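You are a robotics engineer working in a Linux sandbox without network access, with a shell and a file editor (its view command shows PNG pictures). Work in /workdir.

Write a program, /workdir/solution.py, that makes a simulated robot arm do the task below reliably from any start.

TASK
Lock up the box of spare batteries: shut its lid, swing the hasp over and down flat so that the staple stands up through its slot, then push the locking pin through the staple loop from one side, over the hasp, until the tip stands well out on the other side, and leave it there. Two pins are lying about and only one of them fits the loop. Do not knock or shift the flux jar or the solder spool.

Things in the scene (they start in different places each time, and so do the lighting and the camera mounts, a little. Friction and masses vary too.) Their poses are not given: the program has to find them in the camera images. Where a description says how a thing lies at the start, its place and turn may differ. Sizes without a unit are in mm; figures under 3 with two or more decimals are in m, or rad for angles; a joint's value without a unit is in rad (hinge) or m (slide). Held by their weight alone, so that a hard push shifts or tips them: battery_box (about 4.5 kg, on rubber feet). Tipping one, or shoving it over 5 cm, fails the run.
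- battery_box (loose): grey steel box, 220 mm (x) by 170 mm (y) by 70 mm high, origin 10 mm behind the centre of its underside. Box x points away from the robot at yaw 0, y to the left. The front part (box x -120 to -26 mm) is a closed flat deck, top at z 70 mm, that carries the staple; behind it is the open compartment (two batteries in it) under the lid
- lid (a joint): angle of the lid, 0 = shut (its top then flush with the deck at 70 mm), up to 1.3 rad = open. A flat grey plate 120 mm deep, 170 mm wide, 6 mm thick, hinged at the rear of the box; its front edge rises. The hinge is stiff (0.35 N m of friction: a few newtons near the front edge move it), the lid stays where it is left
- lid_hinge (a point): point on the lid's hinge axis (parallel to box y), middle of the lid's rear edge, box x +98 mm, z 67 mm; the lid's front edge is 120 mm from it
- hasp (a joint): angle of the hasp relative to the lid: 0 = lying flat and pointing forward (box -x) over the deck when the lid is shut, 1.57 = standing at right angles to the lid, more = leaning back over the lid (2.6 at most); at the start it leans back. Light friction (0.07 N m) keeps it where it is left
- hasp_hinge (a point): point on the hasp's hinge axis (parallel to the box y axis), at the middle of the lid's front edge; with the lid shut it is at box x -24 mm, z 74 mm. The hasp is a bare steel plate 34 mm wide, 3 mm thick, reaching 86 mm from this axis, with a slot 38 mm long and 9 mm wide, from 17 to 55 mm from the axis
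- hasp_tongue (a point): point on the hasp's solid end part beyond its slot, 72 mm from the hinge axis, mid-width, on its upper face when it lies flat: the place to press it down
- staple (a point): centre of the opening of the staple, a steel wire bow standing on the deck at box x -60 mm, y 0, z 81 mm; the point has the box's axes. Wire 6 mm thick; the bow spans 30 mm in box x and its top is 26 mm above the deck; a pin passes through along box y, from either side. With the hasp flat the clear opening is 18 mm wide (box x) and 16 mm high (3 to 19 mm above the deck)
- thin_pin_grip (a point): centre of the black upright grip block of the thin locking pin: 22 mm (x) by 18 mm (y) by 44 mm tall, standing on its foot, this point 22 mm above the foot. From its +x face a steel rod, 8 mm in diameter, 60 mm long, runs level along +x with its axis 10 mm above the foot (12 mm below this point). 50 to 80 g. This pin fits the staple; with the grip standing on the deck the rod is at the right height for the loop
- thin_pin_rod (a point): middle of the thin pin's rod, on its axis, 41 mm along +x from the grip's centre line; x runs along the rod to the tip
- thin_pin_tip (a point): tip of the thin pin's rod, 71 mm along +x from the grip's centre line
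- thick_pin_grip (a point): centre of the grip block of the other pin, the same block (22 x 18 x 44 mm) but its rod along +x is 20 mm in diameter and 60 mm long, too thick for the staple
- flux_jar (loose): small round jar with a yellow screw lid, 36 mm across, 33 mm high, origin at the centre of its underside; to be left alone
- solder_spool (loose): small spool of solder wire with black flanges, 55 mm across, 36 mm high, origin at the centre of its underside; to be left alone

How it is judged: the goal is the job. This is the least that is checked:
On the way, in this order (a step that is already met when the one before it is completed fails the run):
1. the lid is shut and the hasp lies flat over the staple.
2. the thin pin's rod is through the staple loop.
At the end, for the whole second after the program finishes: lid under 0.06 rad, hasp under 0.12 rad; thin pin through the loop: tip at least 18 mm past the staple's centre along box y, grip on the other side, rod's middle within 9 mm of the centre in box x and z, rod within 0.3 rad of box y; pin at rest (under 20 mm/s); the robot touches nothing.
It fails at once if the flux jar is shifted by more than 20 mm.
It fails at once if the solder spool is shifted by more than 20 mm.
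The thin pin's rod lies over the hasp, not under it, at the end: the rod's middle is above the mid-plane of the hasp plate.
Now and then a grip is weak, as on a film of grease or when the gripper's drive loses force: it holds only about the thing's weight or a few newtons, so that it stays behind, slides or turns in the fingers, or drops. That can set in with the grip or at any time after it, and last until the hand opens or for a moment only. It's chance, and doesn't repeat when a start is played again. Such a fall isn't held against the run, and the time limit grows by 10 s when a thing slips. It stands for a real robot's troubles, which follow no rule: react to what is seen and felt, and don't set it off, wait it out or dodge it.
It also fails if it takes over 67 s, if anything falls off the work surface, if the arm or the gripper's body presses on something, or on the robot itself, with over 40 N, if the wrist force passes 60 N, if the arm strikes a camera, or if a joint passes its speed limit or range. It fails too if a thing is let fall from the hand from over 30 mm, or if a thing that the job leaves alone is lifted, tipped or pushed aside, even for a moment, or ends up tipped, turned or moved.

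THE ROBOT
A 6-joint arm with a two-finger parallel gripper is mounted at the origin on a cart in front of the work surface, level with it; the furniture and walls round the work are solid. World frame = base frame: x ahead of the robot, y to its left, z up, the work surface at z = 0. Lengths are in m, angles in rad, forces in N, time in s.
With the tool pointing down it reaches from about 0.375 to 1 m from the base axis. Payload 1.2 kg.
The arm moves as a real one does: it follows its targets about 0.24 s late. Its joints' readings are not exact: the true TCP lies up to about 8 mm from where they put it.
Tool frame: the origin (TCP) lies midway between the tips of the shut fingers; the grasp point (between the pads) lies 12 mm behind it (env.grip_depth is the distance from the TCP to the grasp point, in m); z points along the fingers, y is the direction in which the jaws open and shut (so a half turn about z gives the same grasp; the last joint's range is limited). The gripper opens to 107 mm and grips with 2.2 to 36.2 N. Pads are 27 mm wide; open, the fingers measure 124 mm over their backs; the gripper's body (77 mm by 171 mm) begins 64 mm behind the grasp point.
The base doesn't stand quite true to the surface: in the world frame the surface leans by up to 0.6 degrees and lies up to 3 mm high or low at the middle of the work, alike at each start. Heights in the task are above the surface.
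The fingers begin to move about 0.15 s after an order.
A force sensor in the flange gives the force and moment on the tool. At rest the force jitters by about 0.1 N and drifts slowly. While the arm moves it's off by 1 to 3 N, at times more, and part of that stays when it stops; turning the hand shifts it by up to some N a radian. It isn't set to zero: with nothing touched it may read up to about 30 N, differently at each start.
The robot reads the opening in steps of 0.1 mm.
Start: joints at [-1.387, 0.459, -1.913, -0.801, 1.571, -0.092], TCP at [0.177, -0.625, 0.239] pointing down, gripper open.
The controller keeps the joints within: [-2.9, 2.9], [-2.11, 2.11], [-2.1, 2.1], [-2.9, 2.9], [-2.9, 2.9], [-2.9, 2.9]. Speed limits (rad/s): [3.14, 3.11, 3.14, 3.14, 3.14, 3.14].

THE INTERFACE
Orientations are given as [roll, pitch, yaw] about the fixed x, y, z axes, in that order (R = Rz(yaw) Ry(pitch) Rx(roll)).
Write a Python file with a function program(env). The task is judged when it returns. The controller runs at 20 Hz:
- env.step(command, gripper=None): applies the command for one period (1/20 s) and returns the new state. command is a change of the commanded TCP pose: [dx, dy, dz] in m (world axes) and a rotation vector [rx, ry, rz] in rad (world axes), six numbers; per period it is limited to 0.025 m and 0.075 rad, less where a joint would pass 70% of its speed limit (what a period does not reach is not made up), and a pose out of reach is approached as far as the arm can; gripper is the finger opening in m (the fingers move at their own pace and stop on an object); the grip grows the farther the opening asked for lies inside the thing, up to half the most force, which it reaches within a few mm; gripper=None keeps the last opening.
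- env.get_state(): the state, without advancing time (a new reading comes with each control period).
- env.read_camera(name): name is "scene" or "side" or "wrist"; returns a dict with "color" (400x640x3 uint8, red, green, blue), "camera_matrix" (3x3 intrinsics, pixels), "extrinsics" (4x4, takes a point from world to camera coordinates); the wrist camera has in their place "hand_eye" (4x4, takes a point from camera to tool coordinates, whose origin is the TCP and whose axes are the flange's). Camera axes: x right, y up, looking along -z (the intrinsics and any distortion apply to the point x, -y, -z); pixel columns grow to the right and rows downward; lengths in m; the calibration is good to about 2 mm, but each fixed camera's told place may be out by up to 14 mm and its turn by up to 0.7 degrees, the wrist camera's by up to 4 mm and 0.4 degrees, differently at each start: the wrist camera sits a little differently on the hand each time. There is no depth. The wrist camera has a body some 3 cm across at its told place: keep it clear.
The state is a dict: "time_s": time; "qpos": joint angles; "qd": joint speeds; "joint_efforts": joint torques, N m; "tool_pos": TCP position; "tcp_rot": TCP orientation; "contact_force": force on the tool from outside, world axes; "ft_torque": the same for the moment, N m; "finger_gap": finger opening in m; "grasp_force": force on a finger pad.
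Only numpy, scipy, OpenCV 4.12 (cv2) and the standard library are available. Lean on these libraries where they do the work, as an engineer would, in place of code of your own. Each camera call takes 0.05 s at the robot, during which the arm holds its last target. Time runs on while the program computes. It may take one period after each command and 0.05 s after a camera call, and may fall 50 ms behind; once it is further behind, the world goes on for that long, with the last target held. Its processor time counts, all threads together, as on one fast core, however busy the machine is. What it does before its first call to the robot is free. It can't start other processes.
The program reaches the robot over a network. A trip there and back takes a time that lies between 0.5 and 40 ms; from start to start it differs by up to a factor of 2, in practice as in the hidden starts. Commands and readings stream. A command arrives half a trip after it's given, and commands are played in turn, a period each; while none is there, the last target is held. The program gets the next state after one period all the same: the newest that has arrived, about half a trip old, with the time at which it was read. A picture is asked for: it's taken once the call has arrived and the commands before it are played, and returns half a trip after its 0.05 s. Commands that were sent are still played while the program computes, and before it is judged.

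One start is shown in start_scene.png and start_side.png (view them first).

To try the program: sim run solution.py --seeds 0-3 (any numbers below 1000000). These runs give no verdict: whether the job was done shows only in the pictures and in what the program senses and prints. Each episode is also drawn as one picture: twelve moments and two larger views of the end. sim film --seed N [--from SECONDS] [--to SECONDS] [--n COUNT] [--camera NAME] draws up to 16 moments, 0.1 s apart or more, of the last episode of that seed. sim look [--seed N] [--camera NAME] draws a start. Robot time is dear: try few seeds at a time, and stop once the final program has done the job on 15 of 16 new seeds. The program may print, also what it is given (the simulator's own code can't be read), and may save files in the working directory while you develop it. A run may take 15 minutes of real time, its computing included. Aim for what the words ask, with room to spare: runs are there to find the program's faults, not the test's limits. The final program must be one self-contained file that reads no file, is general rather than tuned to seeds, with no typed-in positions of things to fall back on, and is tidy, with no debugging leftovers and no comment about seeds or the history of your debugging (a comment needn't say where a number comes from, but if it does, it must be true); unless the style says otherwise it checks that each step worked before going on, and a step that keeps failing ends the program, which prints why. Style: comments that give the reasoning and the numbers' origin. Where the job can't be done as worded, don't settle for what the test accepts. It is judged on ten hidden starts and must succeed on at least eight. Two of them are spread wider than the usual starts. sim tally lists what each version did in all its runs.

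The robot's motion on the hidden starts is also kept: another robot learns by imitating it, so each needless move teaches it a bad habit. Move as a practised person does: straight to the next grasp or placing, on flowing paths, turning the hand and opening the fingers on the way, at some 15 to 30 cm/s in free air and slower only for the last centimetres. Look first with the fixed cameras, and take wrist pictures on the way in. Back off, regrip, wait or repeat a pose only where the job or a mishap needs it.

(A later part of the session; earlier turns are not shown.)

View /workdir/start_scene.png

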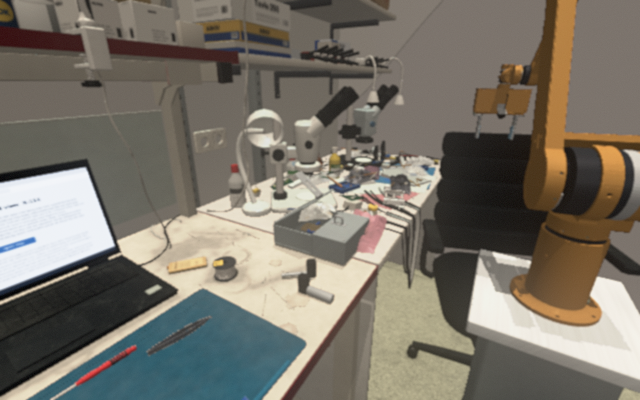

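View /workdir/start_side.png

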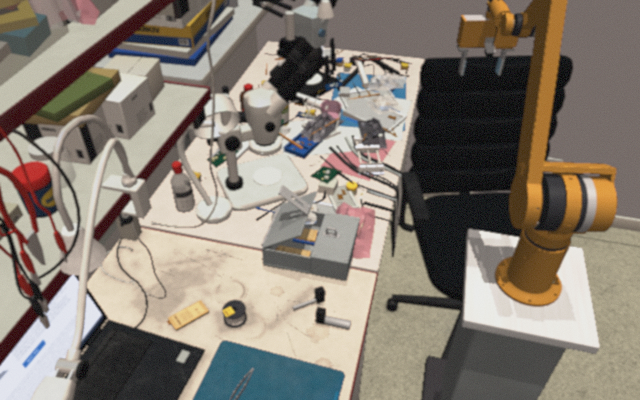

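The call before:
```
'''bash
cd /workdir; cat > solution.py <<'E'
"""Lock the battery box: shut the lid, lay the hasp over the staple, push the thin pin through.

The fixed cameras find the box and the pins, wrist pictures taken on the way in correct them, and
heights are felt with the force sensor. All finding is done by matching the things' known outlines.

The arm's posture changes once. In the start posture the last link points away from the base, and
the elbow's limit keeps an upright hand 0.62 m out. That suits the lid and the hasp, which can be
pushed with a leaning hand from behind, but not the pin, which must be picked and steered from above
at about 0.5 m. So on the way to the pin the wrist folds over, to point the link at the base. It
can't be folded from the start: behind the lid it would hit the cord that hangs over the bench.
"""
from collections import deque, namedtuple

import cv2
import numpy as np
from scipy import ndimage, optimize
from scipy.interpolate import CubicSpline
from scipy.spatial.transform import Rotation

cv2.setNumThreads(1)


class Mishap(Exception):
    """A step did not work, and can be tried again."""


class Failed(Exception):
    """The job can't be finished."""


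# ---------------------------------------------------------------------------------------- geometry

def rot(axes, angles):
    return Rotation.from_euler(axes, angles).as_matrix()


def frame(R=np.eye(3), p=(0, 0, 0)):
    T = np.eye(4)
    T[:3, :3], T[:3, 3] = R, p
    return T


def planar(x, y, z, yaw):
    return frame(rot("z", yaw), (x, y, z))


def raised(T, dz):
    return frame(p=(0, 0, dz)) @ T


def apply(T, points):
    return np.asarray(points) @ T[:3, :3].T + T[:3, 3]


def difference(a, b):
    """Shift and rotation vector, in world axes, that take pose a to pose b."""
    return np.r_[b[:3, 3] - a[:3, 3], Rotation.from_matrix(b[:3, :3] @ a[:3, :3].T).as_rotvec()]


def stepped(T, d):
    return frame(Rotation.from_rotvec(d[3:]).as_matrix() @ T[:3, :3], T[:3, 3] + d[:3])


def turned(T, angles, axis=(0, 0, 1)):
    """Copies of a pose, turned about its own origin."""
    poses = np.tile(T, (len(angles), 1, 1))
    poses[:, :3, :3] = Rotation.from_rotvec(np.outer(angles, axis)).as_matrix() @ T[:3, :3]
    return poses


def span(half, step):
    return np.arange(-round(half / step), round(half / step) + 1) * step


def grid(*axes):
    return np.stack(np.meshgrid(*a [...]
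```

```text
0 [ 0.59  0.01  0.   -0.28] 0.41 2.28 [0.55 0.34] 2.0 k 1 lean 0.3 side -1 [3.0, 5.0, 7.7, 12.3, 18.2] {}
1 [ 0.57  0.14 -0.   -0.21] 0.97 1.95 [0.52 0.31] -0.6 k -1 lean 0.0 side 1 [3.4, 5.7, 8.2, 13.1, 17.7] {}
2 [ 0.54  0.02 -0.    0.19] 0.46 2.14 [0.61 0.17] -2.8 k -1 lean 0.3 side 1 [2.9, 4.8, 7.4, 11.3, 16.1] {}
3 [ 0.51  0.   -0.    0.18] 0.75 1.81 [0.52 0.24] -2.1 k -1 lean 0.0 side 1 [2.9, 4.9, 7.1, 11.3, 15.9] {}
4 [ 0.63  0.06 -0.    0.29] 0.45 2.14 [0.5  0.31] -2.0 k -1 lean 0.2 side 1 [3.2, 5.2, 7.9, 12.1, 16.7] {}
5 [ 0.61  0.11 -0.    0.01] 0.57 1.79 [0.4  0.35] 1.0 k 1 lean 0.2 side -1 [3.4, 5.5, 7.9, 12.3, 18.0] {}
6 [ 0.58  0.03 -0.   -0.08] 0.62 2.39 [0.58 0.28] -1.1 k -1 lean 0.2 side 1 [3.0, 5.1, 7.9, 12.5, 17.0] {}
7 [0.59 0.13 0.   0.17] 0.54 1.95 [0.54 0.25] 3.1 k -1 lean 0.0 side 1 [3.4, 5.4, 7.9, 12.2, 17.2] {}
8 [ 0.55  0.15  0.   -0.11] 0.87 2.32 [0.61 0.35] -2.4 k -1 lean 0.4 side 1 [3.4, 5.6, 8.4, 12.5, 17.0] {}
9 [0.62 0.01 0.   0.06] 0.87 2.22 [0.4  0.23] -0.1 k -1 lean 0.2 side 1 [3.1, 5.3, 8.1, 13.1, 17.9] {}
10 [ 0.63 -0.   -0.    0.2 ] 0.49 2.08 [0.43 0.28] 2.1 k 0 lean -0.5 side 1 [3.1, 5.0, 7.7, 12.5, 18.2] {'q4': (-0.042, 'inser')}
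11 [ 0.52  0.05 -0.    0.06] 0.42 1.85 [0.54 0.28] -1.4 k -1 lean 0.0 side 1 [3.0, 4.9, 7.2, 11.6, 16.1] {}
12 [ 0.54  0.14  0.   -0.19] 0.51 1.98 [0.59 0.34] 2.7 k 1 lean 0.6 side -1 [3.4, 5.4, 7.8, 12.6, 18.1] {}
13 [0.62 0.12 0.   0.19] 0.56 1.80 [0.43 0.31] -0.0 k -1 lean 0.1 side 1 [3.4, 5.5, 8.0, 13.0, 17.7] {}
14 [0.62 0.03 0.   0.12] 0.92 2.17 [0.55 0.3 ] 1.4 k 1 lean 0.6 side -1 [3.1, 5.4, 8.1, 12.1, 17.9] {}
15 [ 0.6   0.12 -0.   -0.09] 0.43 2.12 [0.53 0.34] 1.8 k 1 lean 0.1 side -1 [3.4, 5.4, 8.1, 12.6, 18.2] {}
16 [ 0.58  0.04  0.   -0.24] 0.61 2.15 [0.4  0.32] 2.2 k 1 lean 0.2 side -1 [3.1, 5.2, 7.8, 12.5, 18.4] {}
17 [ 0.62 -0.01  0.    0.03] 0.62 1.89 [0.51 0.22] 0.7 k -1 lean 0.2 side 1 [3.0, 5.1, 7.6, 13.0, 18.3] {}
18 [ 0.56  0.1   0.   -0.13] 0.45 2.38 [0.56 0.27] 0.5 k -1 lean -0.1 side 1 [3.2, 5.2, 8.0, 13.2, 18.5] {}
19 [ 0.56  0.14  0.   -0.14] 0.44 1.95 [0.61 0.3 ] 0.2 k 2 lean 0.4 side 1 [3.4, 5.4, 7.9, 12.2, 17.4] {'box': (0.011, 'pick')}
20 [ 0.54  0.05 -0.   -0.23] 0.71 2.02 [0.6  0.23] 0.9 k 1 lean 0.4 side -1 [3.0, 5.1, 7.5, 11.6, 17.1] {}
21 [0.61 0.08 0.   0.13] 0.45 2.16 [0.59 0.35] -1.8 k -1 lean 0.3 side 1 [3.3, 5.2, 7.9, 12.1, 16.8] {}
22 [ 0.55 -0.   -0.   -0.25] 0.79 2.05 [0.41 0.25] 0.7 k -1 lean 0.0 side 1 [2.9, 5.0, 7.5, 12.9, 18.4] {}
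23 [ 0.6   0.08 -0.   -0.22] 0.47 2.17 [0.6  0.23] -0.5 k 0 lean -0.3 side 1 [3.2, 5.3, 8.0, 13.4, 18.1] {}
24 [ 0.55  0.04 -0.    0.04] 0.70 2.12 [0.56 0.32] -2.6 k -1 lean 0.1 side 1 [3.0, 5.0, 7.6, 11.8, 16.6] {}
25 [ 0.52 -0.04 -0.   -0.17] 0.62 1.75 [0.45 0.35] 1.8 k 1 lean 0.1 side -1 [2.7, 4.7, 6.9, 11.5, 17.7] {'micro': (0.014, 'inser')}
26 [ 0.57  0.    0.   -0.26] 0.83 2.28 [0.55 0.27] -2.1 k -1 lean 0.1 side 1 [3.0, 5.1, 7.9, 12.3, 16.8] {}
27 [ 0.6   0.02  0.   -0.23] 0.59 2.36 [0.48 0.34] -0.6 k -1 lean 0.2 side 1 [3.1, 5.1, 8.0, 12.8, 17.7] {}
28 [0.62 0.13 0.   0.16] 0.42 1.78 [0.49 0.32] 2.8 k -1 lean 0.1 side 1 [3.4, 5.4, 7.9, 12.3, 17.5] {}
29 [ 0.51  0.06 -0.    0.01] 0.56 1.83 [0.4  0.18] 1.8 k 1 lean 0.0 side -1 [3.1, 5.0, 7.2, 11.7, 16.8] {}
30 Failed("the pin lies where the hand can't take it safely") [ 0.53  0.04 -0.   -0.24] [0.65 0.2 ] -2.453078872108608
31 [ 0.63 -0.03 -0.    0.1 ] 0.68 2.19 [0.4  0.14] -2.0 k -1 lean 0.4 side 1 [3.0, 5.1, 7.8, 11.9, 16.5] {}
32 [ 0.52  0.07 -0.   -0.07] 0.59 2.20 [0.55 0.26] 2.6 k 1 lean 0.0 side -1 [3.1, 5.1, 7.7, 12.4, 17.9] {}
33 [ 0.56  0.07 -0.    0.24] 0.55 2.13 [0.5 0.3] 0.3 k -1 lean 0.0 side 1 [3.2, 5.1, 7.7, 12.6, 17.5] {}
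34 [ 0.5   0.13 -0.   -0.15] 0.79 2.06 [0.63 0.32] 2.5 k 0 lean 0.5 side -1 [3.3, 5.4, 7.8, 11.9, 17.6] {}
35 [ 0.55  0.05 -0.    0.26] 0.97 1.81 [0.39 0.23] 2.6 k -1 lean -0.4 side -1 [3.1, 5.3, 7.6, 12.0, 17.6] {}
36 [ 0.53  0.04 -0.    0.24] 0.64 2.19 [0.54 0.25] 2.4 k 1 lean 0.3 side -1 [3.0, 5.0, 7.5, 11.9, 17.5] {}
37 [ 0.6   0.09 -0.   -0.26] 0.82 1.96 [0.53 0.35] -2.7 k -1 lean 0.1 side 1 [3.3, 5.5, 8.0, 12.5, 17.0] {}
38 [ 0.57  0.01 -0.    0.13] 0.78 2.36 [0.4  0.31] -0.0 k -1 lean 0.0 side 1 [3.0, 5.0, 7.8, 12.6, 17.5] {}
39 [ 0.57  0.06  0.   -0.22] 0.58 2.13 [0.46 0.24] 0.4 k -1 lean 0.0 side 1 [3.1, 5.2, 7.8, 13.0, 18.3] {}
40 [ 0.6   0.09 -0.    0.27] 0.44 2.20 [0.57 0.29] -2.4 k -1 lean 0.2 side 1 [3.3, 5.2, 8.0, 12.1, 16.7] {}
41 [ 0.63  0.11 -0.   -0.22] 0.90 2.30 [0.49 0.27] 1.5 k 1 lean 0.2 side -1 [3.4, 5.7, 8.6, 13.0, 18.3] {}
42 [ 0.61  0.04 -0.    0.22] 0.82 1.81 [0.43 0.23] -0.8 k -1 lean 0.1 side 1 [3.2, 5.3, 7.7, 12.3, 16.7] {}
43 [ 0.59 -0.03  0.   -0.29] 0.90 2.13 [0.46 0.3 ] -1.5 k -1 lean 0.2 side 1 [2.9, 5.2, 7.8, 12.4, 17.3] {}
44 [ 0.52  0.01 -0.   -0.06] 0.98 1.86 [0.59 0.27] 2.9 k 0 lean 0.4 side -1 [2.9, 5.1, 7.4, 11.5, 17.3] {}
45 [ 0.58  0.06 -0.    0.16] 0.89 2.08 [0.62 0.31] 0.6 k 1 lean 0.6 side -1 [3.2, 5.3, 7.9, 11.8, 17.6] {'speed': (0.002, 'pick')}
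46 [ 0.63 -0.03  0.   -0.14] 0.77 2.36 [0.42 0.27] 1.7 k 1 lean 0.6 side -1 [3.0, 5.2, 8.1, 12.4, 18.3] {'lamp': (0.013, 'swing')}
47 [ 0.6   0.1   0.   -0.02] 0.46 2.38 [0.63 0.25] 2.0 k 1 lean 0.5 side -1 [3.3, 5.4, 8.3, 12.7, 18.0] {'box': (0.004, 'pick'), 'hasp': (0.006, 'inser')}
48 [ 0.55  0.07 -0.    0.01] 0.82 2.17 [0.44 0.21] 1.1 k 1 lean 0.2 side -1 [3.2, 5.3, 7.9, 12.1, 17.3] {}
49 [ 0.55  0.07 -0.   -0.06] 0.77 2.18 [0.39 0.3 ] 3.1 k -1 lean 0.0 side 1 [3.2, 5.2, 7.8, 12.3, 17.2] {}
50 [ 0.61  0.12 -0.    0.03] 0.98 1.90 [0.42 0.35] 0.5 k -1 lean 0.0 side 1 [3.4, 5.8, 8.3, 13.6, 18.8] {}
51 [ 0.63  0.02 -0.   -0.15] 0.53 2.26 [0.46 0.31] 1.5 k 1 lean 0.5 side -1 [3.1, 5.2, 8.1, 12.3, 18.2] {}
52 [0.59 0.07 0.   0.01] 0.40 2.11 [0.46 0.34] 2.5 k 1 lean 0.3 side -1 [3.2, 5.1, 7.8, 12.4, 18.2] {}
53 [ 0.5  0.1 -0.  -0.1] 0.96 1.82 [0.59 0.31] 1.2 k 1 lean 0.4 side -1 [3.2, 5.4, 7.6, 11.7, 17.4] {}
54 [ 0.53  0.06 -0.   -0.25] 0.75 1.81 [0.53 0.28] -2.3 k -1 lean 0.0 side 1 [3.1, 5.1, 7.4, 11.9, 16.2] {}
55 [ 0.62  0.13 -0.   -0.17] 0.54 2.07 [0.62 0.28] 2.8 k 0 lean 0.5 side -1 [3.4, 5.5, 8.2, 12.3, 17.6] {'box': (0.004, 'pick')}
56 [ 0.6  -0.04 -0.    0.29] 0.83 2.10 [0.46 0.26] -0.9 k -1 lean 0.5 side 1 [2.9, 5.0, 7.6, 12.0, 16.8] {}
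57 [ 0.6   0.05 -0.    0.2 ] 0.60 2.01 [0.44 0.22] 1.4 k 1 lean 0.6 side -1 [3.2, 5.1, 7.7, 11.6, 17.1] {}
58 [ 0.54  0.13  0.   -0.15] 0.53 2.30 [0.55 0.33] 0.2 k -1 lean 0.0 side 1 [3.3, 5.3, 8.0, 13.1, 18.3] {}
59 [ 0.58  0.12 -0.   -0.23] 0.63 1.87 [0.42 0.34] -0.5 k -1 lean 0.0 side 1 [3.3, 5.4, 7.9, 12.8, 17.5] {}
```

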